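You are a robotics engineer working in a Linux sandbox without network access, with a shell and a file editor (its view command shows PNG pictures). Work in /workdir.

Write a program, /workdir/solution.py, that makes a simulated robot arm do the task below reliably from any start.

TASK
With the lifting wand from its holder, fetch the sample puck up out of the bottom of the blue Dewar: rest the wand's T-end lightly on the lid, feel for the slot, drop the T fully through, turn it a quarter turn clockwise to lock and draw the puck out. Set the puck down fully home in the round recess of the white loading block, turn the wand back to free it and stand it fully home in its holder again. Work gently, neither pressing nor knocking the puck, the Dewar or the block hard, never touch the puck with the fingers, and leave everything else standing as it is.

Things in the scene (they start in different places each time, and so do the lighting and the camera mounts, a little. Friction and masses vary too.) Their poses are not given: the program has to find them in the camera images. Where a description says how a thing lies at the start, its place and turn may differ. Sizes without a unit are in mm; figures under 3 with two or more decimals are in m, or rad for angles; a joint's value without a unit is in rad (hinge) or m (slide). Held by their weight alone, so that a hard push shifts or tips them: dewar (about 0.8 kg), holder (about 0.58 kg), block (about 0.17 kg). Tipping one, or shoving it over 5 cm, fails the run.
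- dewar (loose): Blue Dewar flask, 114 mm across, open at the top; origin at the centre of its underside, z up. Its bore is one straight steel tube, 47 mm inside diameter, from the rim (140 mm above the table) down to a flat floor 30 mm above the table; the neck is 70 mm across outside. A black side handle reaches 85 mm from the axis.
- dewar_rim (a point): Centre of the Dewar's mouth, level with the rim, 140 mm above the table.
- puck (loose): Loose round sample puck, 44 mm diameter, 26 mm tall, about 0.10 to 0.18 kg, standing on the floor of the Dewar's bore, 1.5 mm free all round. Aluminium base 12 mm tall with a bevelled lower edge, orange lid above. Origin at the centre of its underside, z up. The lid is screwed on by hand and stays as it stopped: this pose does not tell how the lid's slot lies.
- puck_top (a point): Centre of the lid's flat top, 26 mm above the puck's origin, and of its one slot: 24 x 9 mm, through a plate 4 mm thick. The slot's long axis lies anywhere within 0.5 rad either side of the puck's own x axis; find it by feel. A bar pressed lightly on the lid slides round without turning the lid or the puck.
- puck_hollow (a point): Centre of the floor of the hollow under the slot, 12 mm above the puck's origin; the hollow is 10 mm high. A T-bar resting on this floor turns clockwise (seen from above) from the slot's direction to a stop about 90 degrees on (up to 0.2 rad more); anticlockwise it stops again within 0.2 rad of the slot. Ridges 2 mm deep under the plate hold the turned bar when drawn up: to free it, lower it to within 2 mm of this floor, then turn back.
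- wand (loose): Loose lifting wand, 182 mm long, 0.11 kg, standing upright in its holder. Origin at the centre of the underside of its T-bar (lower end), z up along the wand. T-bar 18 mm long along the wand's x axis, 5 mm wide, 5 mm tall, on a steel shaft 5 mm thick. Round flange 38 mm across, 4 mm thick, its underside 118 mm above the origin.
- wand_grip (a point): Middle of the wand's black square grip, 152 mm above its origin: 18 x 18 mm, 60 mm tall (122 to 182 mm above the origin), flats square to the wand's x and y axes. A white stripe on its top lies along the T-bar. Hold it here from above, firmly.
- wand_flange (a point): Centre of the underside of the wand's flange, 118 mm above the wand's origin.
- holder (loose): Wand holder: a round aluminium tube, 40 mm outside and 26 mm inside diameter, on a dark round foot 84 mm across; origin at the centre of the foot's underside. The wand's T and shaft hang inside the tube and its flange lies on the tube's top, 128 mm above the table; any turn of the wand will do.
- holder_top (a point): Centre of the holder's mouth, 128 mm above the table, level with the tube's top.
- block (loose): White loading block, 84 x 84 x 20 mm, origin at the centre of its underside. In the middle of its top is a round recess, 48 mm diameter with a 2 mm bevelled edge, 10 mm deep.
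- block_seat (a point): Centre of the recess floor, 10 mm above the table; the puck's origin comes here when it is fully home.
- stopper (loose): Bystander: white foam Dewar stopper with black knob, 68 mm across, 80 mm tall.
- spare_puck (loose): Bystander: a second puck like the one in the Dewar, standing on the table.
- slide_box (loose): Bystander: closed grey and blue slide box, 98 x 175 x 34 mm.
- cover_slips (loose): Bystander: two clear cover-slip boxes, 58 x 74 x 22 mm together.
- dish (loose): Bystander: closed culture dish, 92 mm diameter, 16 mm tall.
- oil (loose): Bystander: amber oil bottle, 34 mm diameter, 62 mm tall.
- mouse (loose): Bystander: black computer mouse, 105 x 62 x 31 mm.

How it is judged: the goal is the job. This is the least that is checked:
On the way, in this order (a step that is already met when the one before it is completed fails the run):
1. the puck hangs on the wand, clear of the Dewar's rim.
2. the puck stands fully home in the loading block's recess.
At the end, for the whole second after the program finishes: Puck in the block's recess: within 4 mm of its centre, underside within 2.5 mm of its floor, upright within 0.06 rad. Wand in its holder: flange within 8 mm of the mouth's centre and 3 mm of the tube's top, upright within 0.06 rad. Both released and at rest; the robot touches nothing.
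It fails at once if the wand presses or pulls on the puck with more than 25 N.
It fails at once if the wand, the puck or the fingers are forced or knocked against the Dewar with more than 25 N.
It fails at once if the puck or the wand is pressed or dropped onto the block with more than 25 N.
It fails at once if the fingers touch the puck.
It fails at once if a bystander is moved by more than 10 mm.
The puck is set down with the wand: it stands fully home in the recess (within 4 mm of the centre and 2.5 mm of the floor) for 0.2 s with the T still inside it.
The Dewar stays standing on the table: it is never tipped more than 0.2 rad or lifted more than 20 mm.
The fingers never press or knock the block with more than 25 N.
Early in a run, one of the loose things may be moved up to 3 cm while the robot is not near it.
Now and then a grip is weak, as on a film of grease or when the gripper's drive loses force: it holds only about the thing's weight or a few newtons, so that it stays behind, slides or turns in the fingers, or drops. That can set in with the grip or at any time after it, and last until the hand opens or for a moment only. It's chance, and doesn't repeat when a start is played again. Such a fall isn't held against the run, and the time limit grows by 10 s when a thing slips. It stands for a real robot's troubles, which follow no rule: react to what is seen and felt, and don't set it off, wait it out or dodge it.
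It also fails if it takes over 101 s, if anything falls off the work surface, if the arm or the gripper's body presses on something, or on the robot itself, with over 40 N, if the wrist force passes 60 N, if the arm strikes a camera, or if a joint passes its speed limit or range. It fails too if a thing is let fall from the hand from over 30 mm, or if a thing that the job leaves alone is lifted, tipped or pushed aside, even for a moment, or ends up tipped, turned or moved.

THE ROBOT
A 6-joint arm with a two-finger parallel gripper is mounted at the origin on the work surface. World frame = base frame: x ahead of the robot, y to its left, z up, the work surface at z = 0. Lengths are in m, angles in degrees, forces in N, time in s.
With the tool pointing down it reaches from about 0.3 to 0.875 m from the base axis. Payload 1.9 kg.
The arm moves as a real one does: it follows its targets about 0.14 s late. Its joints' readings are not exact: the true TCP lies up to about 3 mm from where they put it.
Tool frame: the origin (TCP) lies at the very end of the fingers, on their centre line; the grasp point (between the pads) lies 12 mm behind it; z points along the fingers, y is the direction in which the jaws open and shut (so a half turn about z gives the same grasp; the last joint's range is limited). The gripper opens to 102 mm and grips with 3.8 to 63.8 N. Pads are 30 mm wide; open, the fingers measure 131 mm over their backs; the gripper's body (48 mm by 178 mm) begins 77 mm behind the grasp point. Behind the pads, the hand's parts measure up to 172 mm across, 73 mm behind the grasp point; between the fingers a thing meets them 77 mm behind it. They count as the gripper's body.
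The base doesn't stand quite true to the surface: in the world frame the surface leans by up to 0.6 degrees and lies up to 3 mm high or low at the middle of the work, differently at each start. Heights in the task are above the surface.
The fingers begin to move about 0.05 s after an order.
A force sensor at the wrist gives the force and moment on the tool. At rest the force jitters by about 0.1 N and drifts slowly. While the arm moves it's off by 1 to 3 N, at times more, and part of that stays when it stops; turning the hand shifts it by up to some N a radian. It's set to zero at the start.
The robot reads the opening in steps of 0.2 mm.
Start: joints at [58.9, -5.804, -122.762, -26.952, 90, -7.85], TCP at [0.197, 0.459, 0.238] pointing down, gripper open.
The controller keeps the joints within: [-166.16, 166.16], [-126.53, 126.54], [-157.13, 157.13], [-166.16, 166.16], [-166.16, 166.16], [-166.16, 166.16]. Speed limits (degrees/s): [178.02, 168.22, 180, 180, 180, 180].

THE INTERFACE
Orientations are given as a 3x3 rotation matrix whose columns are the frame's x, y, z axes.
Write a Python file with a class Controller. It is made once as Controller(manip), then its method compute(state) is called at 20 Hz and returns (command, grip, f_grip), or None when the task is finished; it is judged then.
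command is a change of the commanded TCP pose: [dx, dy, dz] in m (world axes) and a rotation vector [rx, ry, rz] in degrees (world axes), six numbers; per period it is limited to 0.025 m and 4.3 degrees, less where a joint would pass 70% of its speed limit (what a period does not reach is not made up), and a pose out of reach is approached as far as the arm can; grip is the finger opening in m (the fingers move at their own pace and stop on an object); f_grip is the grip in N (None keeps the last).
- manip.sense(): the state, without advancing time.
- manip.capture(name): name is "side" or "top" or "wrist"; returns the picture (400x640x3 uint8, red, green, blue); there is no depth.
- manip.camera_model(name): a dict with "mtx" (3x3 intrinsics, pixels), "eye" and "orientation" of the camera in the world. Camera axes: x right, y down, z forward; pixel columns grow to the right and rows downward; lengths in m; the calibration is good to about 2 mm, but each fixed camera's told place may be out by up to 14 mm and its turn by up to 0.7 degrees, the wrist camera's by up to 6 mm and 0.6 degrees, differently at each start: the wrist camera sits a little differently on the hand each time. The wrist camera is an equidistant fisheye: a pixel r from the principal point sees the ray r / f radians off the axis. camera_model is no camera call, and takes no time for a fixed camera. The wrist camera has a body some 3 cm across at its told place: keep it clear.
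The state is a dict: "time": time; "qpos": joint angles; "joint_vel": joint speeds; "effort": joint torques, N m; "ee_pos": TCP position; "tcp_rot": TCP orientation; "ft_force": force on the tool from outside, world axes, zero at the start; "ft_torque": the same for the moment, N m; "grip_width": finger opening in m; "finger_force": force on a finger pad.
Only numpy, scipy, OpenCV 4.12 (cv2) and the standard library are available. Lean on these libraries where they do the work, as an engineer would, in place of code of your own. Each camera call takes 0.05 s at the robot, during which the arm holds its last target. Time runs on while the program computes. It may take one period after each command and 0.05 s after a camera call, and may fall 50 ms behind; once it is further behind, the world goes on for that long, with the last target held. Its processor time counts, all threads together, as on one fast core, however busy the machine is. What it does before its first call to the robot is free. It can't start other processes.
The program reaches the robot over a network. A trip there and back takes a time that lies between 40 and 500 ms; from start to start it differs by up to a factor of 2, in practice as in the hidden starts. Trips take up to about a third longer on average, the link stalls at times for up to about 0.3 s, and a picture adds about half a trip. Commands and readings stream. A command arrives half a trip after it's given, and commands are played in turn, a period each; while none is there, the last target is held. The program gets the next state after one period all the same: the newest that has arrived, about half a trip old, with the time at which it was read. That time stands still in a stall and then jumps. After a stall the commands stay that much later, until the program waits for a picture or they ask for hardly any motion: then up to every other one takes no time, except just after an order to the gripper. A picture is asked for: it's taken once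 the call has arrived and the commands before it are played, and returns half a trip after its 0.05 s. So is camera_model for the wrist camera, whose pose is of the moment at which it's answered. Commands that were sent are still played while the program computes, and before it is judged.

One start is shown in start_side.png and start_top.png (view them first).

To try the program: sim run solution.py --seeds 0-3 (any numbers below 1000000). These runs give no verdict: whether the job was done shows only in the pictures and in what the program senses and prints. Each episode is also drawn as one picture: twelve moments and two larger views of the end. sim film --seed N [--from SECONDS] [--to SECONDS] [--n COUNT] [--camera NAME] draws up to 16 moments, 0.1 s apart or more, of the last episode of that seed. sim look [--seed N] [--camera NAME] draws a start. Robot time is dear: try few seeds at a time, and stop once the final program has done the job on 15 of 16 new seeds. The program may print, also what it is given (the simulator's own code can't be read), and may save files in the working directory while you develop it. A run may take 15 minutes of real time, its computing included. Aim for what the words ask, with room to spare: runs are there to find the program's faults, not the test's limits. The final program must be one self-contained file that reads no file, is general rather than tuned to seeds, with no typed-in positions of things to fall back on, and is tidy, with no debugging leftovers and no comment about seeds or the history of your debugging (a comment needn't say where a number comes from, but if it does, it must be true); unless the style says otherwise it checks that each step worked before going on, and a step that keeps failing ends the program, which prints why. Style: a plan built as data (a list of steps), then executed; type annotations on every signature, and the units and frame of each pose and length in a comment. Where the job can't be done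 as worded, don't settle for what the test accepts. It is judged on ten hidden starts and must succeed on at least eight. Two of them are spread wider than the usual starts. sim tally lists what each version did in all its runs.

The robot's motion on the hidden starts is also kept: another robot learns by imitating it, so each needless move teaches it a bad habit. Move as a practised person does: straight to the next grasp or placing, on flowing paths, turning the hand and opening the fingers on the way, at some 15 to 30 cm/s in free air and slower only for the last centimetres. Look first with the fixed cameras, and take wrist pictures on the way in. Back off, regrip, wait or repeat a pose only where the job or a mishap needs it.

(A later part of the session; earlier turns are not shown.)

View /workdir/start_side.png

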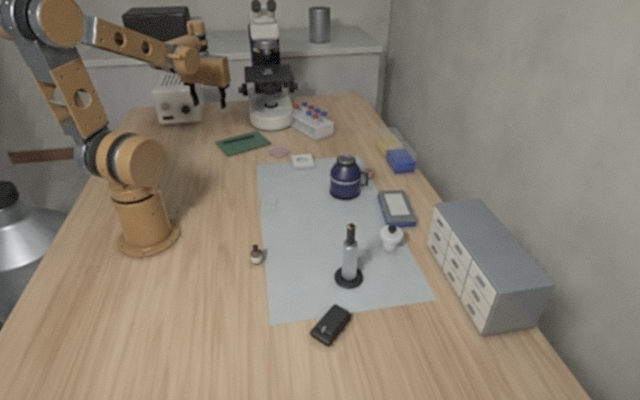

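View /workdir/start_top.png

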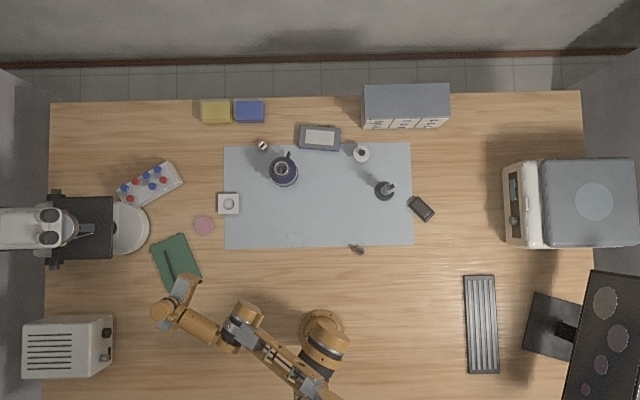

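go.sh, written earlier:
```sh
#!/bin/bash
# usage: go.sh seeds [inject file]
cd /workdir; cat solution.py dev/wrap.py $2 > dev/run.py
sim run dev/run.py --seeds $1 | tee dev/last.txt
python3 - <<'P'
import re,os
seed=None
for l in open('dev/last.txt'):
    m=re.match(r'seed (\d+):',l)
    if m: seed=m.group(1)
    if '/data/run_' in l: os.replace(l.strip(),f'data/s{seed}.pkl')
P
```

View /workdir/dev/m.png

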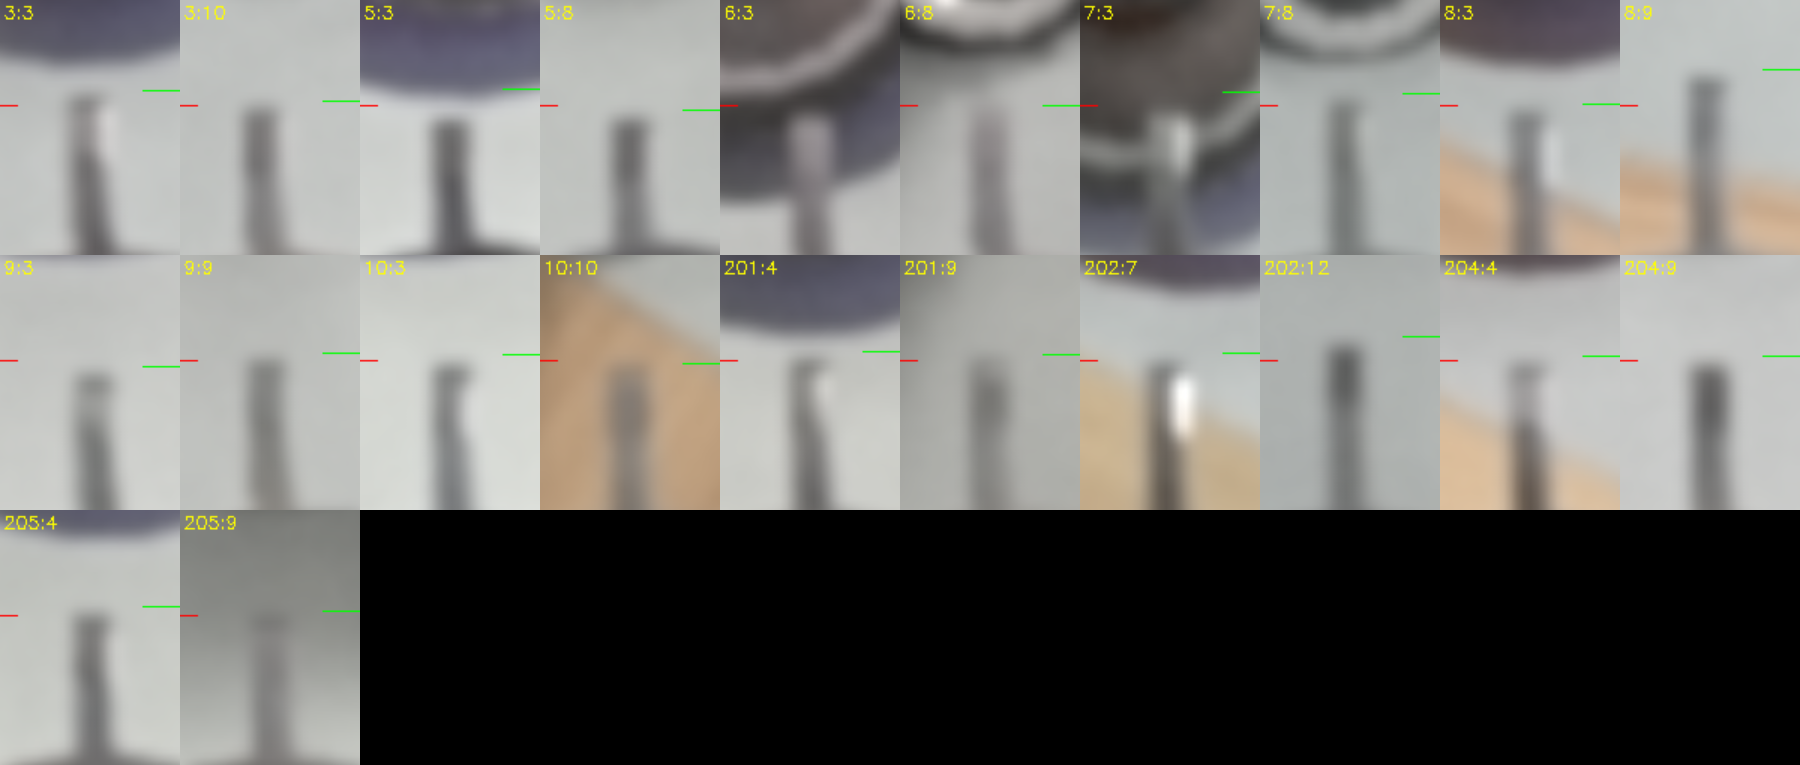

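```bash
cd /workdir && python3 - <<'E'
import sys; sys.path.insert(0,'dev')
from ed import Ed
e=Ed()
e.between('    best = int(scores.argmax())\n    clear = scores','def find_lean(','''    end = ends[scores.argmax()]
    plain = np.ptp(background[:, end - ahead:end + ahead], axis=1).max() < 0.35
    clear = plain and scores.max() > 0.55 and ends[0] < end < ends[-1]
    return float(offsets[end]) - 0.0012 if clear else None  # blur lengthens the bar


''')
e.save()
E
cat > dev/u5.py <<'E'
from t5 import *
for s in '3 5 6 7 8 9 10 201 202 204 205'.split():
    d=load(s); V={k:(v,st) for k,v,st in views(s)}
    for c in d['calls']:
        if c[0]=='find_bar_end':
            f=lambda r: None if r is None else round(r*1e3,1)
            h=Hold(*c[5][0]); print(s,c[1],f(c[6]),[f(find_bar_end(V[c[1]][0],h,r)) for r in (.005,.012)])
E
python3 dev/u5.py
sed -i 's/ orange_share / /' dev/wrap.py
cat dev/inj.py > dev/i2.py; cat >> dev/i2.py <<'E'

CASES={(676,248):('carry_dewar',1.9,'pulse'),(444,256):('x',0,'badtip'),(456,316):('x',0,'catch'),(0,0):('carry_dewar',2.0,'drive')}
_case0=_case
def _case(s):
    if 'case' not in _S and 'holder' in s.places:
        k=min(CASES,key=lambda k:np.hypot(k[0]-s.places['dewar'][0]*1e3,k[1]-s.places['dewar'][1]*1e3))
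        if np.hypot(k[0]-s.places['dewar'][0]*1e3,k[1]-s.places['dewar'][1]*1e3)>20: k=(0,0)
        _S['case']=CASES[k]; print('CASE',_S['case'])
    return _S.get('case',(None,0,None))
_fb=find_bar_end
def find_bar_end(v,h,r):
    x=_fb(v,h,r)
    if _S.get('case',(0,0,0))[2]=='badtip' and not _S.get('b'): _S['b']=1; _S['c'].weak=_S['c'].unsure=True; return -0.0065
    return x
_sp=spoof
def spoof(s,st):
    _S['c']=s
    if _case(s)[2]=='catch' and not _S.get('b'): _S['b']=1; s.nudge=-0.0055
    if _case(s)[2]=='catch' and s.nudge>0.005: s.nudge=0.0025
    return _sp(s,st)
E
dev/go.sh 201,202,204,213 dev/i2.py; python3 dev/txt.py 202 204 213 201 | cut -c1-110
```

```text
3 3 1.4 [1.2, 1.2]
3 10 -0.4 [-0.2, -0.2]
5 3 None [None, None]
5 8 -1.6 [-1.4, -1.4]
6 3 -1.2 [None, None]
6 8 -0.4 [-0.8, -0.8]
7 3 -1.2 [1.0, 1.0]
7 8 0.8 [0.8, 0.8]
8 3 -0.6 [-0.6, -0.6]
8 9 3.8 [None, 4.0]
9 3 -2.0 [-1.6, -1.6]
9 9 -0.0 [0.2, 0.2]
10 3 -0.6 [0.0, -0.0]
10 10 -0.6 [-1.2, -1.2]
201 4 None [None, None]
201 9 0.6 [0.0, -0.0]
202 7 -2.8 [0.2, 0.2]
202 12 1.8 [2.4, 2.4]
204 4 -0.2 [-0.2, -0.2]
204 9 -0.8 [-0.2, -0.2]
205 4 0.4 [0.4, 0.4]
205 9 0.2 [-0.2, -0.2]
seed 201: ran (38.42 s, 0.57 s of it while the program computed)
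  peaks (forces smoothed over 0.04 s; joint_speed as a share of its limit): {'wrist_N': 5.81, 'joint_speed': 0.4}
  printed:
    CASE ('carry_dewar', 1.9, 'pulse')
    INJECT 8.3083
    10.3 s: the wand has slipped in the fingers
    Done at 37.0 s.
    /workdir/data/run_1799217153887671_-1586299.pkl
seed 202: ran (41.41 s, 0.5 s of it while the program computed)
  peaks (forces smoothed over 0.04 s; joint_speed as a share of its limit): {'wrist_N': 6.16, 'joint_speed': 0.4}
  printed:
    CASE ('x', 0, 'badtip')
    Done at 40.0 s.
    /workdir/data/run_1799217153887135_-1569430.pkl
seed 204: ran (37.02 s, 0.5 s of it while the program computed)
  peaks (forces smoothed over 0.04 s; joint_speed as a share of its limit): {'wrist_N': 6.12, 'joint_speed': 0.4}
  printed:
    CASE ('x', 0, 'catch')
    Done at 35.6 s.
    /workdir/data/run_1799217153864152_-1871998.pkl
seed 213: ran (40.05 s, 0.49 s of it while the program computed)
  peaks (forces smoothed over 0.04 s; joint_speed as a share of its limit): {'wrist_N': 6.84, 'joint_speed': 0.44}
  printed:
    CASE ('carry_dewar', 2.0, 'drive')
    INJECT 7.7917
    7.9 s: the grip has lost force
    Done at 38.6 s.
    /workdir/data/run_1799217153882146_-1575697.pkl
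seed 201 drawn, picture: /workdir/pics/film_50_201.png
seed 202 drawn, picture: /workdir/pics/film_50_202.png
seed 204 drawn, picture: /workdir/pics/film_50_204.png
seed 213 drawn, picture: /workdir/pics/film_50_213.png
4 run
== 202
0.0 survey () pose [196.9 458.7  97.7  66.8   0. ]
     calibrate_mount (array([ 4.1,  2. , -2. ]), 0.92) (12ms)
     survey_table {'dewar': array([444., 256.]), 'block': array([596.,   0.]), 'holder': array([ 584., -268.])
0.0 take_wand ('holder', 0.01) pose [196.9 458.7  97.7  66.8   0. ]
     find_foot [ 570. -256.    6.] 0.0 s=0.91 (2ms)
     find_grip_top [ 574.7 -259.5  192. ] 33.3 s=0.91 (52ms)
     find_hold 0.5 0.0 0.0 fit 0.12 (0ms)
6.3 carry ('holder', 'dewar') pose [ 574.7 -259.5    9.5   33.3    0. ]
9.6 sight_dewar () pose [380.2 241.1 180.   25.    0. ]
     find_hold 0.5 0.0 0.0 fit 0.15 (2ms)
     find_bar_end -0.00039999999999996657 (0ms)
     find_hold -2.5 -2.5 0.0 fit 0.13 (4ms)
     find_rim [435.8 258.9 140.2] 0.0 s=0.95 (8ms)
     find_slot [434.8 259.1  56.2] 170.8 s=0.86 (20ms)
10.0 rest_on_lid () pose [374.4 238.4 183.1  25.    0. ]
     creep -> True tip [435.7 259.4  60.3] load 6.0
     find_hold -2.5 -2.5 0.0 fit 0.12 (0ms)
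     find_rim [437.7 258.9 144.3] 0.0 s=0.89 (8ms)
12.6 feel_for_slot () pose [434.8 259.1  59.7  15.8   2.5]
     creep -> False tip [434.2 260.   58.9] load -0.1
17.7 drop_through () pose [434.2 259.5  57.4  -9.2   2.5]
     creep -> True tip [435.2 259.6  47. ] load 4.9
     find_hold -2.5 -2.5 0.0 fit 0.13 (0ms)
     find_hold -1.2 -1.5 0.0 fit 0.13 (0ms)
19.7 lock () pose [436.7 259.1  45.1  -9.2   2.5]
21.5 carry ('dewar', 'block') pose [ 436.7  259.1   46.4 -111.2    1.5]
21.5 regrip () pose [ 436.7  259.1   46.4 -111.2    1.5]
     find_lean 1.0 -1.0 2.3 fit 0.16 (0ms)
25.0 sight_block () pose [ 593.8   32.9  180.  -111.2    1. ]
     find_slot [594.8  31.7 189.7] -21.3 s=0.95 (28ms)
     find_hold 1.3 -1.0 2.3 fit 0.16 (4ms)
     find_slot [594.8  31.7 189.7] -21.3 s=0.95 (8ms)
     find_hold 1.5 -0.7 2.3 fit 0.16 (4ms)
     find_slot [594.9  31.9 189.2] -21.2 s=0.96 (8ms)
     find_block [570.6  20.1  21.9] 12.7 s=0.88 (44ms)
25.4 seat_puck () pose [ 593.6   32.3  179.5 -111.2    1. ]
     creep -> True tip [569.3  20.6  25.3] load 5.8
     find_hold 1.3 -0.7 2.3 fit 0.17 (2ms)
     find_slot [569.9  19.8  39.3] -20.6 s=0.96 (12ms)
29.1 unlock () pose [ 568.4   20.8   24.6 -111.2    0.7]
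30.8 draw_free () pose [569.9  19.8  26.  -20.6   0.7]
32.2 carry ('block', 'holder') pose [569.9  19.8  50.  -20.6   0.7]
34.3 sight_holder () pose [ 527.9 -240.1  180.   -20.6    0.7]
     find_hold 1.0 -0.7 2.3 fit 0.14 (0ms)
     find_bar_end 0.0022000000000000405 (0ms)
     find_hold 2.0 0.1 2.3 fit 0.14 (4ms)
     find_foot [ 572. -258.    6.] 0.0 s=0.98 (0ms)
     find_mouth [ 572.5 -258.9  128.9] 0.0 s=0.94 (8ms)
34.7 enter_holder () pose [ 530.  -240.9  179.5  -20.6    0.7]
     creep -> False tip [ 572.6 -258.5  125.7] load 0.0
36.1 stand_wand () pose [ 572.5 -258.9  121.5  -20.6   -0.1]
     creep -> True tip [ 573.1 -259.4   12.2] load 5.6
38.7 let_go () pose [ 572.5 -258.9   11.5  -20.6   -0.1]
     find_grip_top [ 573.4 -258.6  194.2] 160.5 s=0.92 (68ms)
== 204
0.0 survey () pose [197.  458.8  97.9  66.7   0. ]
     calibrate_mount (array([-0. ,  0.3, -1.9]), 0.92) (12ms)
     survey_table {'dewar': array([456., 316.]), 'block': array([ 704., -164.]), 'holder': array([556., -92.])
0.0 take_wand ('holder', 0.01) pose [197.  458.8  97.9  66.7   0. ]
     find_foot [534. -78.   6.] 0.0 s=0.86 (4ms)
     find_grip_top [535.8 -78.7 192. ] -0.6 s=0.88 (50ms)
     find_hold -0.7 0.0 0.0 fit 0.08 (2ms)
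5.6 carry ('holder', 'dewar') pose [535.8 -78.7  10.7  -0.6   0. ]
8.5 sight_dewar () pose [385.8 302.7 180.   25.    0. ]
     find_hold -1.2 0.0 0.0 fit 0.08 (0ms)
     find_bar_end -0.00039999999999996657 (0ms)
     find_hold -1.5 -0.2 0.0 fit 0.07 (0ms)
     find_rim [443.3 326.5 141.6] 0.0 s=0.98 (8ms)
     find_slot [442.4 327.1  57.6] 132.4 s=0.89 (20ms)
8.9 rest_on_lid () pose [385.5 302.5 180.8  25.    0. ]
     creep -> True tip [442.8 327.4  59.8] load 3.8
     find_hold -1.0 -0.2 0.0 fit 0.08 (0ms)
     find_rim [442.9 326.5 143.8] 0.0 s=0.94 (8ms)
12.7 feel_for_slot () pose [442.4 327.1  59.5 157.4   0.2]
     creep -> False tip [442.  327.1  58.2] load -0.0
13.9 drop_through () pose [442.  327.1  56.8 143.4   0.2]
     creep -> True tip [442.6 327.7  46.1] load 4.8
     find_hold -1.0 -0.2 0.0 fit 0.10 (0ms)
15.9 lock () pose [442.  327.1  45.6 132.4   0.2]
17.8 carry ('dewar', 'block') pose [442.  327.1  46.9  30.4   0.2]
21.1 sight_block () pose [ 664.8 -165.4  180.    30.4    0.2]
     find_slot [ 666.3 -165.3  189.9] 125.0 s=0.95 (28ms)
     find_hold -1.5 -0.2 0.0 fit 0.09 (0ms)
     find_slot [ 666.3 -165.4  189.9] 125.0 s=0.96 (8ms)
     find_slot [ 666.3 -165.4  189.9] 125.0 s=0.96 (8ms)
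     find_block [ 706.4 -168.3   21.5] 69.6 s=0.82 (44ms)
21.4 seat_puck () pose [ 664.8 -165.4  180.    30.4    0.2]
     creep -> True tip [ 705.7 -168.8   24.1] load 6.5
     find_hold -1.0 -0.2 0.0 fit 0.09 (3ms)
     find_slot [ 706.2 -168.3   38.1] 126.2 s=0.96 (12ms)
25.4 unlock () pose [ 704.9 -168.2   23.3   30.4    0.2]
27.2 draw_free () pose [ 709.5 -172.8   25.1  126.2    0.2]
28.0 carry ('block', 'holder') pose [ 709.5 -172.8   49.1  126.2    0.2]
29.7 sight_holder () pose [ 560.6 -114.3  180.   126.2    0.2]
     find_hold -1.7 -0.2 0.0 fit 0.07 (0ms)
     find_bar_end 0.000200000000000035 (4ms)
     find_hold -1.5 -0.1 0.0 fit 0.07 (0ms)
     find_foot [534. -78.   6.] 0.0 s=0.99 (4ms)
     find_mouth [535.1 -80.  130.2] 0.0 s=1.00 (4ms)
30.1 enter_holder () pose [ 560.5 -114.1  180.   126.2    0.2]
     creep -> False tip [534.8 -80.2 126.6] load 0.3
31.6 stand_wand () pose [535.1 -80.  122.6 126.2   0.1]
     creep -> True tip [535.9 -80.   12.6] load 5.3
34.3 let_go () pose [535.1 -80.   12.  126.2   0.1]
     find_grip_top [535.  -80.2 194.6] 126.1 s=0.87 (66ms)
== 213
0.0 survey () pose [197.  458.7  97.7  66.7   0. ]
     calibrate_mount (array([ 1.7, -2.4,  1.7]), 0.92) (12ms)
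     survey_table {'dewar': array([ 480., -280.]), 'block': array([600., 208.]), 'holder': array([660.,  16.])
0.0 take_wand ('holder', 0.01) pose [197.  458.7  97.7  66.7   0. ]
     find_foot [670.   4.   6.] 0.0 s=0.95 (2ms)
     find_grip_top [669.7   4.5 192. ] 3.3 s=0.91 (52ms)
     find_hold 0.8 0.0 0.0 fit 0.11 (0ms)
5.8 carry ('holder', 'dewar') pose [669.7   4.5   9.2   3.3   0. ]
8.6 sight_dewar () pose [ 435.4 -314.1  180.    25.     0. ]
     find_hold 0.8 0.0 0.0 fit 0.11 (0ms)
     find_bar_end 0.0005999999999998747 (0ms)
     find_hold 1.0 0.2 0.0 fit 0.11 (0ms)
     find_rim [ 487.2 -288.1  140.3] 0.0 s=0.98 (4ms)
     find_slot [ 487.5 -287.3   56.3] 149.1 s=0.87 (23ms)
9.1 rest_on_lid () pose [ 436.  -313.9  179.8   25.     0. ]
     creep -> True tip [ 487.9 -287.8   54.6] load 3.7
     find_hold 1.3 0.2 0.0 fit 0.11 (0ms)
     find_rim [ 488.3 -288.5  138.6] 0.0 s=0.92 (4ms)
13.0 feel_for_slot () pose [ 487.5 -287.3   54.    -5.9   -0.2]
     creep -> False tip [ 488.8 -287.6   53.1] load -0.1
14.3 drop_through () pose [ 488.6 -287.7   51.6  -22.7   -0.2]
     creep -> True tip [ 489.3 -288.3   40.9] load 4.5
     find_hold 1.3 0.2 0.0 fit 0.11 (0ms)
16.4 lock () pose [ 488.6 -287.7   40.2  -30.9   -0.2]
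18.3 carry ('dewar', 'block') pose [ 488.6 -287.7   41.6 -132.9   -0.2]
18.3 regrip () pose [ 488.6 -287.7   41.6 -132.9   -0.2]
     find_lean 0.8 -0.2 -0.1 fit 0.17 (2ms)
22.8 sight_block () pose [ 625.   216.7  180.  -132.9    0.2]
     find_slot [625.1 214.8 190.1] -38.8 s=0.95 (27ms)
     find_hold 0.8 -0.2 -0.1 fit 0.16 (0ms)
     find_slot [625.1 214.8 190.1] -38.5 s=0.96 (8ms)
     find_hold 1.0 0.1 -0.1 fit 0.17 (0ms)
     find_slot [625.1 214.8 189.9] -38.3 s=0.96 (8ms)
     find_block [612.7 177.3  20.5] 13.9 s=0.95 (44ms)
23.2 seat_puck () pose [ 624.5  216.2  179.8 -132.9    0.2]
     creep -> True tip [612.7 178.4  22.1] load 7.6
     find_hold 1.0 0.1 -0.1 fit 0.16 (0ms)
     find_slot [612.1 177.6  36.1] -41.0 s=0.96 (16ms)
27.6 unlock () pose [ 611.3  178.5   21.2 -132.9   -0.1]
29.4 draw_free () pose [612.1 177.6  22.8 -41.   -0.1]
30.8 carry ('block', 'holder') pose [612.1 177.6  48.3 -41.   -0.1]
32.5 sight_holder () pose [636.   33.5 180.  -41.   -0.1]
     find_hold 0.8 0.1 -0.1 fit 0.12 (4ms)
     find_bar_end -0.0007999999999999676 (0ms)
     find_hold 0.5 -0.2 -0.1 fit 0.12 (0ms)
     find_foot [670.   6.   6.] 0.0 s=0.98 (0ms)
     find_mouth [669.6   4.4 128. ] 0.0 s=1.00 (4ms)
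33.0 enter_holder () pose [635.4  34.1 180.5 -41.   -0.1]
     creep -> False tip [669.6   4.2 125.3] load 0.1
34.5 stand_wand () pose [669.6   4.4 120.4 -41.    0.2]
     creep -> True tip [670.3   4.4  10.8] load 5.2
37.2 let_go () pose [669.6   4.4  10.  -41.    0.2]
     find_grip_top [670.4   4.6 192.8] 138.6 s=0.90 (65ms)
== 201
0.0 survey () pose [197.  458.7  97.7  66.7   0. ]
     calibrate_mount (array([ 0.2,  0.1, -2. ]), 0.92) (12ms)
     survey_table {'dewar': array([676., 248.]), 'block': array([576., -40.]), 'holder': array([ 520., -332.])
0.0 take_wand ('holder', 0.01) pose [197.  458.7  97.7  66.7   0. ]
     find_foot [ 524. -338.    6.] 0.0 s=0.98 (2ms)
     find_grip_top [ 524.7 -340.4  192. ] 161.3 s=0.78 (52ms)
     find_hold 4.5 0.0 0.0 fit 0.14 (0ms)
6.4 carry ('holder', 'dewar') pose [ 524.7 -340.4    5.5  -18.7    0. ]
9.9 sight_dewar () pose [626.6 218.7 180.   25.    0. ]
     find_hold 9.5 0.0 0.0 fit 0.09 (25ms)
     find_bar_end None (0ms)
     find_rim [673.2 238.3 138.5] 0.0 s=0.98 (8ms)
     find_slot [673.4 239.1  54.5] 154.4 s=0.91 (23ms)
10.3 rest_on_lid () pose [626.6 218.7 175.   25.    0. ]
     creep -> True tip [673.7 239.5  57.4] load 3.0
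     find_hold 10.0 0.0 0.0 fit 0.09 (4ms)
     find_rim [674.7 238.7 141.3] 0.0 s=0.95 (4ms)
13.0 feel_for_slot () pose [673.4 239.1  56.9  -0.6   0. ]
     creep -> False tip [674.9 239.6  55.7] load 0.0
14.2 drop_through () pose [674.9 239.5  54.3 -17.4   0. ]
     creep -> True tip [675.7 239.5  43.7] load 5.2
     find_hold 10.0 0.0 0.0 fit 0.11 (0ms)
     find_hold 10.0 0.0 0.0 fit 0.11 (0ms)
16.4 lock () pose [674.9 239.5  42.4 -25.6   0. ]
18.3 carry ('dewar', 'block') pose [ 674.9  239.5   44.2 -127.6    0. ]
18.3 regrip () pose [ 674.9  239.5   44.2 -127.6    0. ]
     find_lean 0.2 -0.7 1.5 fit 0.13 (4ms)
21.9 sight_block () pose [ 594.5  -25.   180.  -127.6    0.7]
     find_slot [595.8 -24.5 189.9] -30.4 s=0.95 (29ms)
     find_hold -0.5 -0.7 1.5 fit 0.13 (0ms)
     find_slot [595.8 -24.5 189.9] -30.5 s=0.95 (8ms)
     find_hold -1.0 -1.1 1.5 fit 0.13 (5ms)
     find_slot [595.7 -24.7 191.2] -30.8 s=0.95 (8ms)
     find_block [567.3 -68.   18.9] 2.9 s=1.00 (45ms)
22.2 seat_puck () pose [ 595.2  -24.1  181.2 -127.6    0.7]
     creep -> True tip [567.3 -66.9  22.5] load 5.0
     find_hold -1.0 -1.1 1.5 fit 0.12 (2ms)
     find_slot [566.6 -68.2  36.5] -30.3 s=0.95 (12ms)
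26.0 unlock () pose [ 566.4  -66.9   21.9 -127.6    1.1]
27.8 draw_free () pose [566.6 -68.2  23.2 -30.3   1.1]
29.2 carry ('block', 'holder') pose [566.6 -68.2  47.2 -30.3   1.1]
31.4 sight_holder () pose [ 485.1 -315.3  180.   -30.3    1.1]
     find_hold -1.0 -1.1 1.5 fit 0.12 (0ms)
     find_bar_end 0.000600000000000036 (0ms)
     find_hold -0.7 -0.9 1.5 fit 0.12 (0ms)
     find_foot [ 524. -338.    6.] 0.0 s=0.98 (4ms)
     find_mouth [ 523.8 -339.9  125.5] 0.0 s=0.94 (4ms)
31.7 enter_holder () pose [ 485.7 -315.6  179.8  -30.3    1.1]
     creep -> False tip [ 523.8 -339.9  122.1] load -0.3
33.2 stand_wand () pose [ 523.8 -339.9  118.1  -30.3    0.9]
     creep -> True tip [ 524.2 -340.2    8.6] load 3.9
35.7 let_go () pose [ 523.8 -339.9    8.   -30.3    0.9]
     find_grip_top [ 524.4 -339.9  190.6] 150.7 s=0.90 (68ms)
```

```bash
cd /workdir && python3 dev/ends.py 201 202 204 213; cp dev/m.png dev/m2.png; cat dev/inj.py > dev/i3.py; cat >> dev/i3.py <<'E'

CASES={(456,316):('x',0,'catch'),(480,-280):('x',0,'catchblind')}
_sp=spoof
def spoof(s,st):
    k=_case(s)[2] or ''
    if k and not _S.get('b'): _S['b']=1; s.nudge=0.0075
    if k and (s.nudge<-0.005 or (s._seen.get('seat_puck',0)>1 and s.nudge>.005)): s.nudge=-0.0025 if k=='catch' else 0.
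    if k=='catchblind' and s._step=='draw_free' and s._seen['draw_free']==1: st['ft_force']=np.array([0,0,s.unloaded])
    return _sp(s,st)
E
dev/go.sh 204,213 dev/i3.py; python3 dev/txt.py 204 213 | cut -c1-110 | awk '/==/||/seat_puck/{p=1} /survey \(/{p=0} p'; python3 dev/ends.py 204 213; python3 -c "
import cv2,numpy as np; cv2.imwrite('dev/m.png',np.vstack([cv2.imread('dev/m2.png'),cv2.imread('dev/m.png')]))"
```

View /workdir/dev/m.png

```text
seed 204: ran (37.29 s, 0.53 s of it while the program computed)
  peaks (forces smoothed over 0.04 s; joint_speed as a share of its limit): {'wrist_N': 6.06, 'joint_speed': 0.4}
  printed:
    CASE ('x', 0, 'catch')
    Done at 35.9 s.
    /workdir/data/run_1799217211066597_-1871998.pkl
seed 213: ran (39.54 s, 0.52 s of it while the program computed)
  peaks (forces smoothed over 0.04 s; joint_speed as a share of its limit): {'wrist_N': 6.9, 'joint_speed': 0.44}
  printed:
    CASE ('x', 0, 'catchblind')
    Done at 38.1 s.
    /workdir/data/run_1799217211115061_-1575697.pkl
seed 204 drawn, picture: /workdir/pics/film_52_204.png
seed 213 drawn, picture: /workdir/pics/film_52_213.png
2 run
== 204
21.6 seat_puck () pose [ 664.8 -165.4  180.    30.3   -0. ]
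     creep -> True tip [ 706.  -168.6   23.4] load 6.5
     find_hold -0.7 0.0 0.0 fit 0.08 (0ms)
     find_slot [ 706.  -168.3   37.4] 125.8 s=0.97 (12ms)
25.8 unlock () pose [ 705.2 -168.    22.6   30.3   -0. ]
27.6 draw_free () pose [ 701.6 -162.3   24.4  125.8   -0. ]
28.4 carry ('block', 'holder') pose [ 701.6 -162.3   48.4  125.8   -0. ]
30.1 sight_holder () pose [ 560.3 -114.5  180.   125.8   -0. ]
     find_hold -1.5 0.0 0.0 fit 0.08 (3ms)
     find_bar_end -0.00039999999999996657 (0ms)
     find_hold -1.7 -0.2 0.0 fit 0.08 (0ms)
     find_foot [534. -78.   6.] 0.0 s=0.99 (0ms)
     find_mouth [535.3 -80.1 129.9] 0.0 s=1.00 (8ms)
30.5 enter_holder () pose [ 560.6 -114.8  181.   125.8   -0. ]
     creep -> False tip [535.  -80.2 126.3] load -0.3
32.0 stand_wand () pose [535.3 -80.1 122.3 125.8   0.2]
     creep -> True tip [536.  -80.4  12.8] load 3.9
34.6 let_go () pose [535.3 -80.1  12.5 125.8   0.2]
     find_grip_top [535.  -80.3 194.8] 125.0 s=0.86 (63ms)
== 213
22.2 seat_puck () pose [ 624.8  216.9  180.  -132.3   -0.2]
     creep -> True tip [613.3 178.8  22.1] load 8.0
     find_hold 1.0 0.2 0.0 fit 0.17 (0ms)
     find_slot [611.6 177.7  36.1] -43.5 s=0.96 (12ms)
26.6 unlock () pose [ 611.9  178.9   21.2 -132.3   -0.2]
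28.3 draw_free () pose [617.  172.5  22.9 -43.5  -0.2]
29.1 carry ('block', 'holder') pose [617.  172.5  48.4 -43.5  -0.2]
30.9 sight_holder () pose [637.4  35.  180.  -43.5  -0.2]
     find_hold 0.8 0.2 0.0 fit 0.13 (4ms)
     find_bar_end None (0ms)
     find_foot [670.   4.   6.] 0.0 s=0.98 (4ms)
     find_mouth [669.6   4.4 128. ] 0.0 s=1.00 (4ms)
32.3 enter_holder () pose [670.    4.  180.  -43.5  -0.2]
     creep -> False tip [669.7   4.2 125.7] load 0.4
33.8 stand_wand () pose [669.6   4.4 120.9 -43.5  -0.2]
     creep -> True tip [670.5   4.2  10.3] load 5.6
36.7 let_go () pose [669.6   4.4   9.4 -43.5  -0.2]
     find_grip_top [670.7   4.5 192.3] 135.8 s=0.90 (68ms)
```

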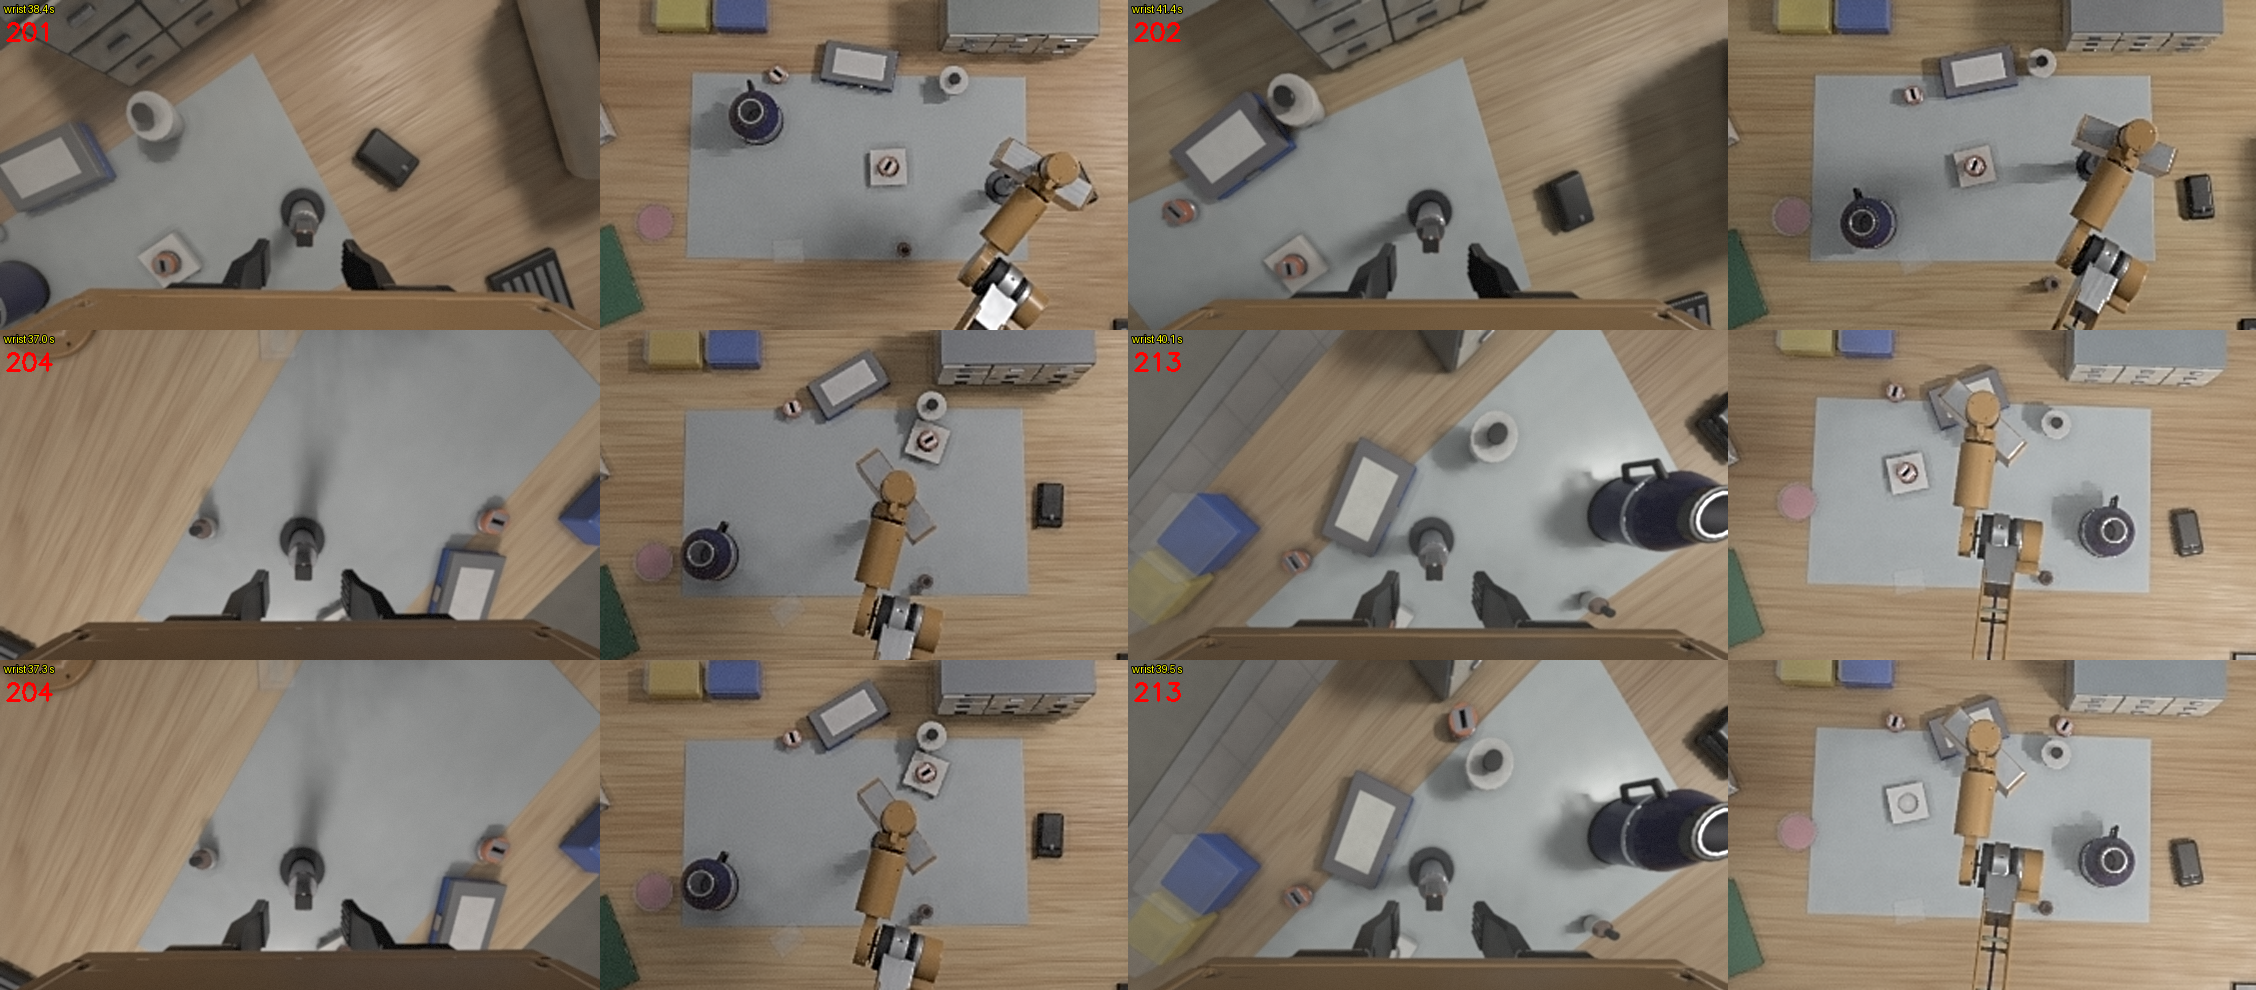

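```bash
cd /workdir && python3 - <<'E'
import sys; sys.path.insert(0,'dev')
from ld import *
import numpy as np
for s in (213,204):
    L=load(s)['log']; i=[k for k,l in enumerate(L) if l[3]=='draw_free']
    print(s,[(round((l[0]['ee_pos'][2]-L[i[0]][0]['ee_pos'][2])*1e3),round(float(l[0]['ft_force'][2]),1)) for l in L[i[0]-3:i[-1]+6]])
from ed import Ed
e=Ed()
e.rep('''    Step("let go", "let_go", rescue=BACK_IN_HOLDER),
''','''    Step("let go", "let_go", rescue=BACK_IN_HOLDER),
    Step("confirm the puck's place", "confirm_puck"),
''')
e.rep('''        model, picture = self.manip.camera_model("top"), self.manip.capture("top")
        top = View.of(picture, model["mtx"], model["eye"], model["orientation"], False)
''','''        top = self.fixed_view("top")
''')
e.rep('''    def in_hand(''','''    def fixed_view(self, camera: str) -> View:
        """A picture from a fixed camera, in the world frame."""
        model, picture = self.manip.camera_model(camera), self.manip.capture(camera)
        return View.of(picture, model["mtx"], model["eye"], model["orientation"], False)

    def in_hand(''')
e.rep('''def band_fit(''','''def recess_filled(view: View, top: Array) -> bool:
    """Whether the middle of the block, whose `top` is given, is redder than its white border."""
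    red, green, _ = (view.sample(grid(top, 18, 0.002), layer) for layer in cv2.split(view.colour))
    redness = red - green
    return bool(np.percentile(redness[6:-6, 6:-6], 90) - np.median(redness) > 0.05)


def band_fit(''')
e.s+='''
    def confirm_puck(self) -> Action:
        """See with the top camera that the puck has stayed in the block."""
        yield
        view = self.fixed_view("top")
        block = find_block(view, self.places["block"] + BLOCK_Z * UP, 0.03)
        if block.score < 0.6:
            print("The arm hides the block, so the puck's place is not confirmed.")
        elif not recess_filled(view, block.place):
            raise Setback("the block's recess is empty")
'''
e.save()
E
sed -i "s/'catchblind')}/'catch')}/" dev/i3.py; sed -i "s/^CASES=.*/CASES={(480,-280):('x',0,'catch'),(676,248):('x',0,'catch'),(444,256):('x',0,'catch')}/" dev/i3.py
dev/go.sh 201,202,213 dev/i3.py; python3 dev/txt.py 201 202 213 | cut -c1-110 | awk '/==/||/seat_puck/{p=1} /survey \(/{p=0} p'; python3 dev/ends.py 201 202 213 213
```

View /workdir/dev/m.png

```text
213 [(0, -1.6), (0, -1.7), (0, 0.0), (0, -0.6), (0, -1.2), (0, -1.0), (0, -0.9), (0, -1.1), (1, -1.3), (1, -1.4), (2, -1.3), (4, -1.2), (6, -2.1), (7, -1.8), (9, -2.1), (11, -1.8), (13, -2.2), (14, -1.6), (16, -2.7), (17, -3.1), (19, -2.6), (20, -2.9), (22, -3.2), (23, -2.8), (25, -2.1)]
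204 [(0, -1.7), (0, -0.8), (0, 0.1), (0, 0.2), (0, 0.1), (0, -0.5), (0, -0.7), (0, -1.2), (1, -1.0), (2, -1.8), (4, -1.9), (6, -1.1), (8, -0.7), (10, -0.2), (11, -0.1), (13, -0.7), (14, -1.1), (16, -0.8), (17, -1.1), (19, -2.1), (20, -1.0), (22, -1.1), (23, -0.7), (25, -1.4)]
seed 201: ran (37.99 s, 0.53 s of it while the program computed)
  peaks (forces smoothed over 0.04 s; joint_speed as a share of its limit): {'wrist_N': 5.96, 'joint_speed': 0.4}
  printed:
    CASE ('x', 0, 'catch')
    Done at 36.4 s.
    /workdir/data/run_1799217283041400_-1586299.pkl
seed 202: ran (36.84 s, 0.53 s of it while the program computed)
  peaks (forces smoothed over 0.04 s; joint_speed as a share of its limit): {'wrist_N': 7.22, 'joint_speed': 0.4}
  printed:
    CASE ('x', 0, 'catch')
    Done at 35.3 s.
    /workdir/data/run_1799217283160729_-1569430.pkl
seed 213: ran (40.98 s, 0.4 s of it while the program computed)
  peaks (forces smoothed over 0.04 s; joint_speed as a share of its limit): {'wrist_N': 6.85, 'joint_speed': 0.44}
  printed:
    CASE ('x', 0, 'catch')
    29.6 s, draw the wand free: the puck still hangs on the wand
    34.6 s, draw the wand free: the puck still hangs on the wand
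    39.5 s, draw the wand free: the puck still hangs on the wand
    Stopping: could not draw the wand free, because the puck still hangs on the wand.
    /workdir/data/run_1799217283041484_-1575697.pkl
seed 201 drawn, picture: /workdir/pics/film_55_201.png
seed 202 drawn, picture: /workdir/pics/film_55_202.png
seed 213 drawn, picture: /workdir/pics/film_55_213.png
3 run
== 201
21.4 seat_puck () pose [ 594.5  -25.   180.  -127.7    0.1]
     creep -> True tip [567.6 -68.4  20.1] load 4.8
     find_hold 4.5 -0.1 0.0 fit 0.12 (2ms)
     find_slot [567.2 -67.9  34.1] -27.6 s=0.95 (16ms)
25.6 unlock () pose [ 566.8  -68.1   19.6 -127.7    0.1]
27.4 draw_free () pose [573.8 -71.4  20.8 -27.6   0.1]
28.2 carry ('block', 'holder') pose [573.8 -71.4  44.8 -27.6   0.1]
30.3 sight_holder () pose [ 484.1 -317.2  180.   -27.6    0.1]
     find_hold 4.8 -0.1 0.0 fit 0.13 (0ms)
     find_bar_end -0.00019999999999996605 (4ms)
     find_hold 4.5 -0.2 0.0 fit 0.13 (0ms)
     find_foot [ 524. -338.    6.] 0.0 s=0.98 (4ms)
     find_mouth [ 523.7 -339.8  124.7] 0.0 s=0.98 (8ms)
30.7 enter_holder () pose [ 483.9 -317.1  180.   -27.6    0.1]
     creep -> False tip [ 523.8 -339.7  121.4] load 0.5
32.2 stand_wand () pose [ 523.7 -339.8  117.3  -27.6    0.2]
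     creep -> True tip [ 524.1 -340.2    6.5] load 3.9
35.0 let_go () pose [ 523.7 -339.8    6.   -27.6    0.2]
     find_grip_top [ 523.9 -340.3  188.5] 152.3 s=0.90 (62ms)
36.3 confirm_puck () pose [ 524.1 -340.2   90.   -27.6    0.2]
     find_block [567.5 -61.4  18.1] 1.6 s=1.00 (26ms)
== 202
20.6 seat_puck () pose [ 593.8   32.9  180.  -111.2    0.2]
     creep -> True tip [570.6  20.3  23. ] load 4.8
     find_hold 0.8 -0.2 0.0 fit 0.19 (0ms)
     find_slot [570.5  20.   37.1] -13.6 s=0.95 (11ms)
24.7 unlock () pose [ 569.8   20.4   22.5 -111.2    0.2]
26.5 draw_free () pose [577.8  18.2  23.8 -13.6   0.2]
27.3 carry ('block', 'holder') pose [577.8  18.2  47.8 -13.6   0.2]
29.4 sight_holder () pose [ 526.3 -245.4  180.   -13.6    0.2]
     find_hold 0.3 -0.2 0.0 fit 0.14 (0ms)
     find_bar_end -0.0011999999999999687 (4ms)
     find_hold -0.2 -0.6 0.0 fit 0.14 (0ms)
     find_foot [ 572. -258.    6.] 0.0 s=0.98 (4ms)
     find_mouth [ 572.6 -259.1  128.4] 0.0 s=0.96 (4ms)
29.8 enter_holder () pose [ 525.1 -245.1  180.8  -13.6    0.2]
     creep -> False tip [ 572.7 -258.6  125.4] load 0.3
31.3 stand_wand () pose [ 572.6 -259.1  121.   -13.6    0.6]
     creep -> True tip [ 573.1 -259.4   11.4] load 4.6
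33.9 let_go () pose [ 572.6 -259.1   10.7  -13.6    0.6]
     find_grip_top [ 573.5 -258.8  193.4] 165.7 s=0.91 (68ms)
35.1 confirm_puck () pose [ 573.1 -259.4   90.   -13.6    0.6]
     find_block [582.1  14.1  21.1] 11.6 s=1.00 (26ms)
== 213
22.0 seat_puck () pose [ 625.   216.7  180.  -132.9   -0.2]
     creep -> True tip [613.4 178.4  22.1] load 7.2
     find_hold 1.0 0.2 0.0 fit 0.17 (2ms)
     find_slot [612.1 177.7  36.1] -40.3 s=0.96 (16ms)
26.4 unlock () pose [ 612.2  178.5   21.3 -132.9   -0.2]
28.1 draw_free () pose [617.8 172.8  23.  -40.3  -0.2]
29.6 seat_puck () pose [617.8 172.8  48.5 -40.3  -0.2]
     creep -> True tip [619.1 173.1  22.1] load 7.6
     find_hold 0.8 0.2 0.0 fit 0.13 (3ms)
     find_slot [626.4 167.2  36.1] -36.1 s=0.56 (19ms)
32.8 unlock () pose [617.8 172.8  21.1 -40.3  -0.2]
33.1 draw_free () pose [624.3 168.7  22.7 -36.1  -0.2]
34.6 seat_puck () pose [624.3 168.7  48.2 -36.1  -0.2]
     creep -> True tip [625.6 168.8  22.1] load 7.6
     find_hold 0.8 0.2 0.0 fit 0.12 (0ms)
     find_slot [631.9 164.5  36.2] -32.8 s=0.56 (16ms)
37.8 unlock () pose [624.3 168.7  21.1 -36.1  -0.2]
38.1 draw_free () pose [634.  163.1  22.8 -32.8  -0.2]
```

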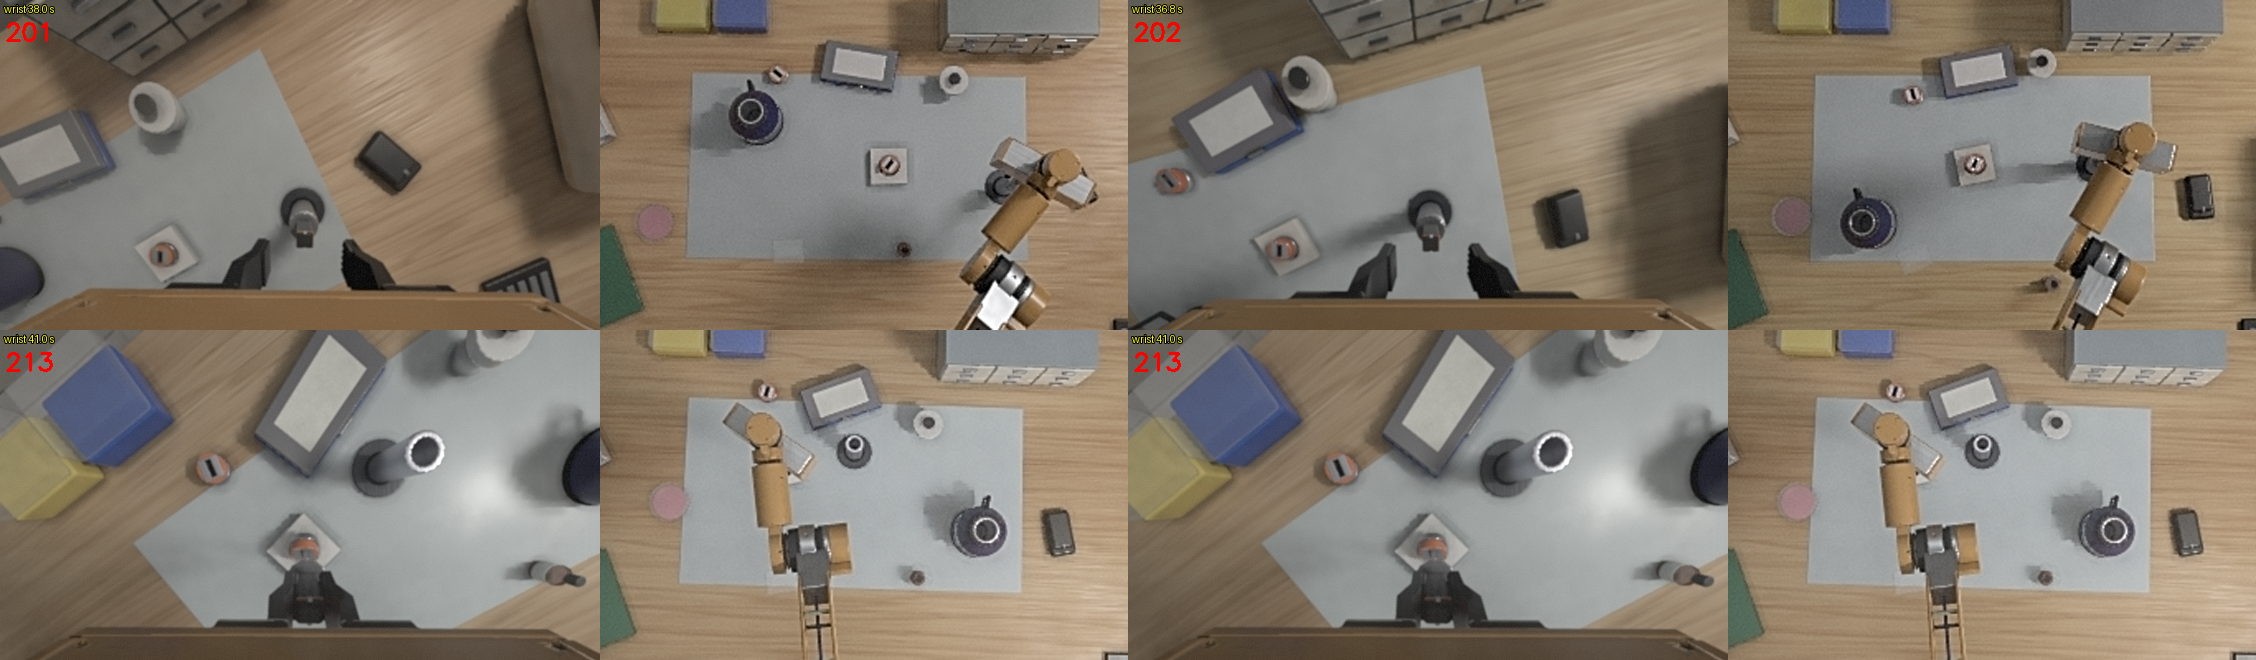

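```bash
cd /workdir && python3 - <<'E'
import sys; sys.path.insert(0,'dev')
from ed import Ed
e=Ed()
e.rep('''        self.slot = find_slot(view, self.hanging_lid(), 0.005, [slot.angle])
        self.puck_offset = at_height(self.slot.place - self.tip(), 0.0)
''','''        slot = find_slot(view, self.hanging_lid(), 0.005, [slot.angle])
        self.puck_offset = at_height(slot.place - self.tip(), 0.0)
''')
e.rep('''        self.places["block"] = block.place - BLOCK_Z * UP
''','''        self.places["block"] = block.place - BLOCK_Z * UP
        self.slot = slot._replace(place=block.place)
''')
e.rep('''        self.slot = slot if slot.score > 0.5 else self.slot._replace(place=block)
''','''        if slot.score > 0.8:
            self.slot = slot
''')
e.rep('''                self.puck_offset = at_height(self.places["block"] - self.pose[:3], 0.0)
                self.nudge = -self.nudge or 0.0025
''','''                # An end of the bar has caught: go straight back down and shift along the slot.
                self.slot = self.slot._replace(place=self.pose[:3].copy())
                self.puck_offset = at_height(self.places["block"] - self.slot.place, 0.0)
                self.nudge = -self.nudge or -0.004
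''')
e.rep("self.nudge = 0.0  # along the slot, of where the T-bar is drawn out","self.nudge = 0.0  # shift of the T-bar along the slot after it has caught")
e.rep('''        yield from self.turn_bar(self.slot.place + self.nudge * heading(self.slot.angle), self.slot.angle)
''','''        place = self.slot.place + self.nudge * heading(self.slot.angle)
        yield from self.turn_bar(place, self.slot.angle)
''')
e.save()
E
sed -i "s/^    if k and (s.nudge<-0.005.*/    if k and s.nudge<-0.005: s.nudge=0.004/" dev/i3.py
dev/go.sh 213 dev/i3.py; python3 dev/txt.py 213 | cut -c1-110 | awk '/==/||/seat_puck/{p=1} /survey \(/{p=0} p'
python3 - <<'E'
import sys; sys.path.insert(0,'dev')
from ld import *; from solution import *; import glob
def val(view,top):
    red, green, _ = (view.sample(grid(top, 18, 0.002), layer) for layer in cv2.split(view.colour)); r=red-green
    return round(float(np.percentile(r[6:-6, 6:-6], 90) - np.median(r)),3)
for s in (201,202,213):
    d=load(s); c=[c for c in d['calls'] if c[0]=='find_block'][-1]
    if d['pics'][c[1]][0]=='top': print('full',val(View.of(d['pics'][c[1]][1],c[4],c[2],c[3],False),c[6][0]))
m=pickle.load(open(sorted(glob.glob('data/cap_*'))[0],'rb'))['top_m']; o=[]
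for s in range(0,100,2):
    im=cv2.resize(cv2.imread(f'data/look/top_{s}.png'),(640,400),interpolation=cv2.INTER_AREA)
    v=View.of(im[...,::-1].copy(),m['mtx'],m['eye'],m['orientation'],False); b=find_block(v,survey_table(v)['block'][0]+.02*UP,.03); o.append((b.score,val(v,b.place)))
o=np.array(o); print('empty: score',np.sort(o[:,0])[:6],'val',np.sort(o[:,1])[-6:])
E
```

```text
seed 213: ran (48.23 s, 0.53 s of it while the program computed)
  peaks (forces smoothed over 0.04 s; joint_speed as a share of its limit): {'wrist_N': 6.98, 'joint_speed': 0.44}
  printed:
    CASE ('x', 0, 'catch')
    29.4 s, draw the wand free: the puck still hangs on the wand
    34.3 s, draw the wand free: the puck still hangs on the wand
    Done at 46.6 s.
    /workdir/data/run_1799217351671663_-1575697.pkl
seed 213 drawn, picture: /workdir/pics/film_56_213.png
1 run
== 213
21.9 seat_puck () pose [ 625.   216.7  180.  -132.8   -0.2]
     creep -> True tip [612.6 178.3  22.1] load 7.4
     find_hold 1.0 0.2 0.0 fit 0.17 (0ms)
     find_slot [611.9 177.7  36.1] -43.9 s=0.96 (12ms)
26.2 unlock () pose [ 611.4  178.4   21.2 -132.8   -0.2]
27.9 draw_free () pose [617.3 172.5  22.9 -43.9  -0.2]
29.4 seat_puck () pose [617.3 172.5  48.4 -43.9  -0.2]
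     creep -> True tip [618.6 172.8  22.1] load 7.6
     find_hold 1.0 0.2 0.0 fit 0.14 (0ms)
     find_slot [626.  166.2  36.1] -37.1 s=0.58 (16ms)
32.6 unlock () pose [617.3 172.5  21.1 -43.9  -0.2]
32.8 draw_free () pose [620.2 169.8  22.8 -43.9  -0.2]
34.3 seat_puck () pose [620.2 169.8  48.3 -43.9  -0.2]
     creep -> True tip [621.3 169.9  22.1] load 7.3
     find_hold 1.0 0.2 0.0 fit 0.13 (0ms)
     find_slot [626.6 165.2  36.1] -38.3 s=0.57 (12ms)
37.5 unlock () pose [620.2 169.8  21.2 -43.9  -0.2]
37.7 draw_free () pose [617.3 172.5  22.9 -43.9  -0.2]
38.5 carry ('block', 'holder') pose [617.3 172.5  48.4 -43.9  -0.2]
40.2 sight_holder () pose [637.6  35.2 180.  -43.9  -0.2]
     find_hold 1.0 0.2 0.0 fit 0.13 (0ms)
     find_bar_end 3.447762908503904e-17 (4ms)
     find_hold 1.0 0.2 0.0 fit 0.13 (0ms)
     find_foot [670.   6.   6.] 0.0 s=0.98 (4ms)
     find_mouth [669.6   4.4 127.9] 0.0 s=0.98 (4ms)
40.7 enter_holder () pose [637.6  35.2 179.8 -43.9  -0.2]
     creep -> False tip [669.5   4.5 125.1] load -0.1
42.2 stand_wand () pose [669.6   4.4 120.3 -43.9  -0.2]
     creep -> True tip [670.4   4.   10.1] load 5.0
45.1 let_go () pose [669.6   4.4   9.4 -43.9  -0.2]
     find_grip_top [670.4   4.  192.1] 135.1 s=0.89 (64ms)
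46.5 confirm_puck () pose [670.4   4.   90.  -43.9  -0.2]
     find_block [600.3 186.8  20.1] 14.4 s=1.00 (28ms)
full 0.102
full 0.097
full 0.077
empty: score [1. 1. 1. 1. 1. 1.] val [0.007 0.007 0.007 0.009 0.01  0.01 ]
```

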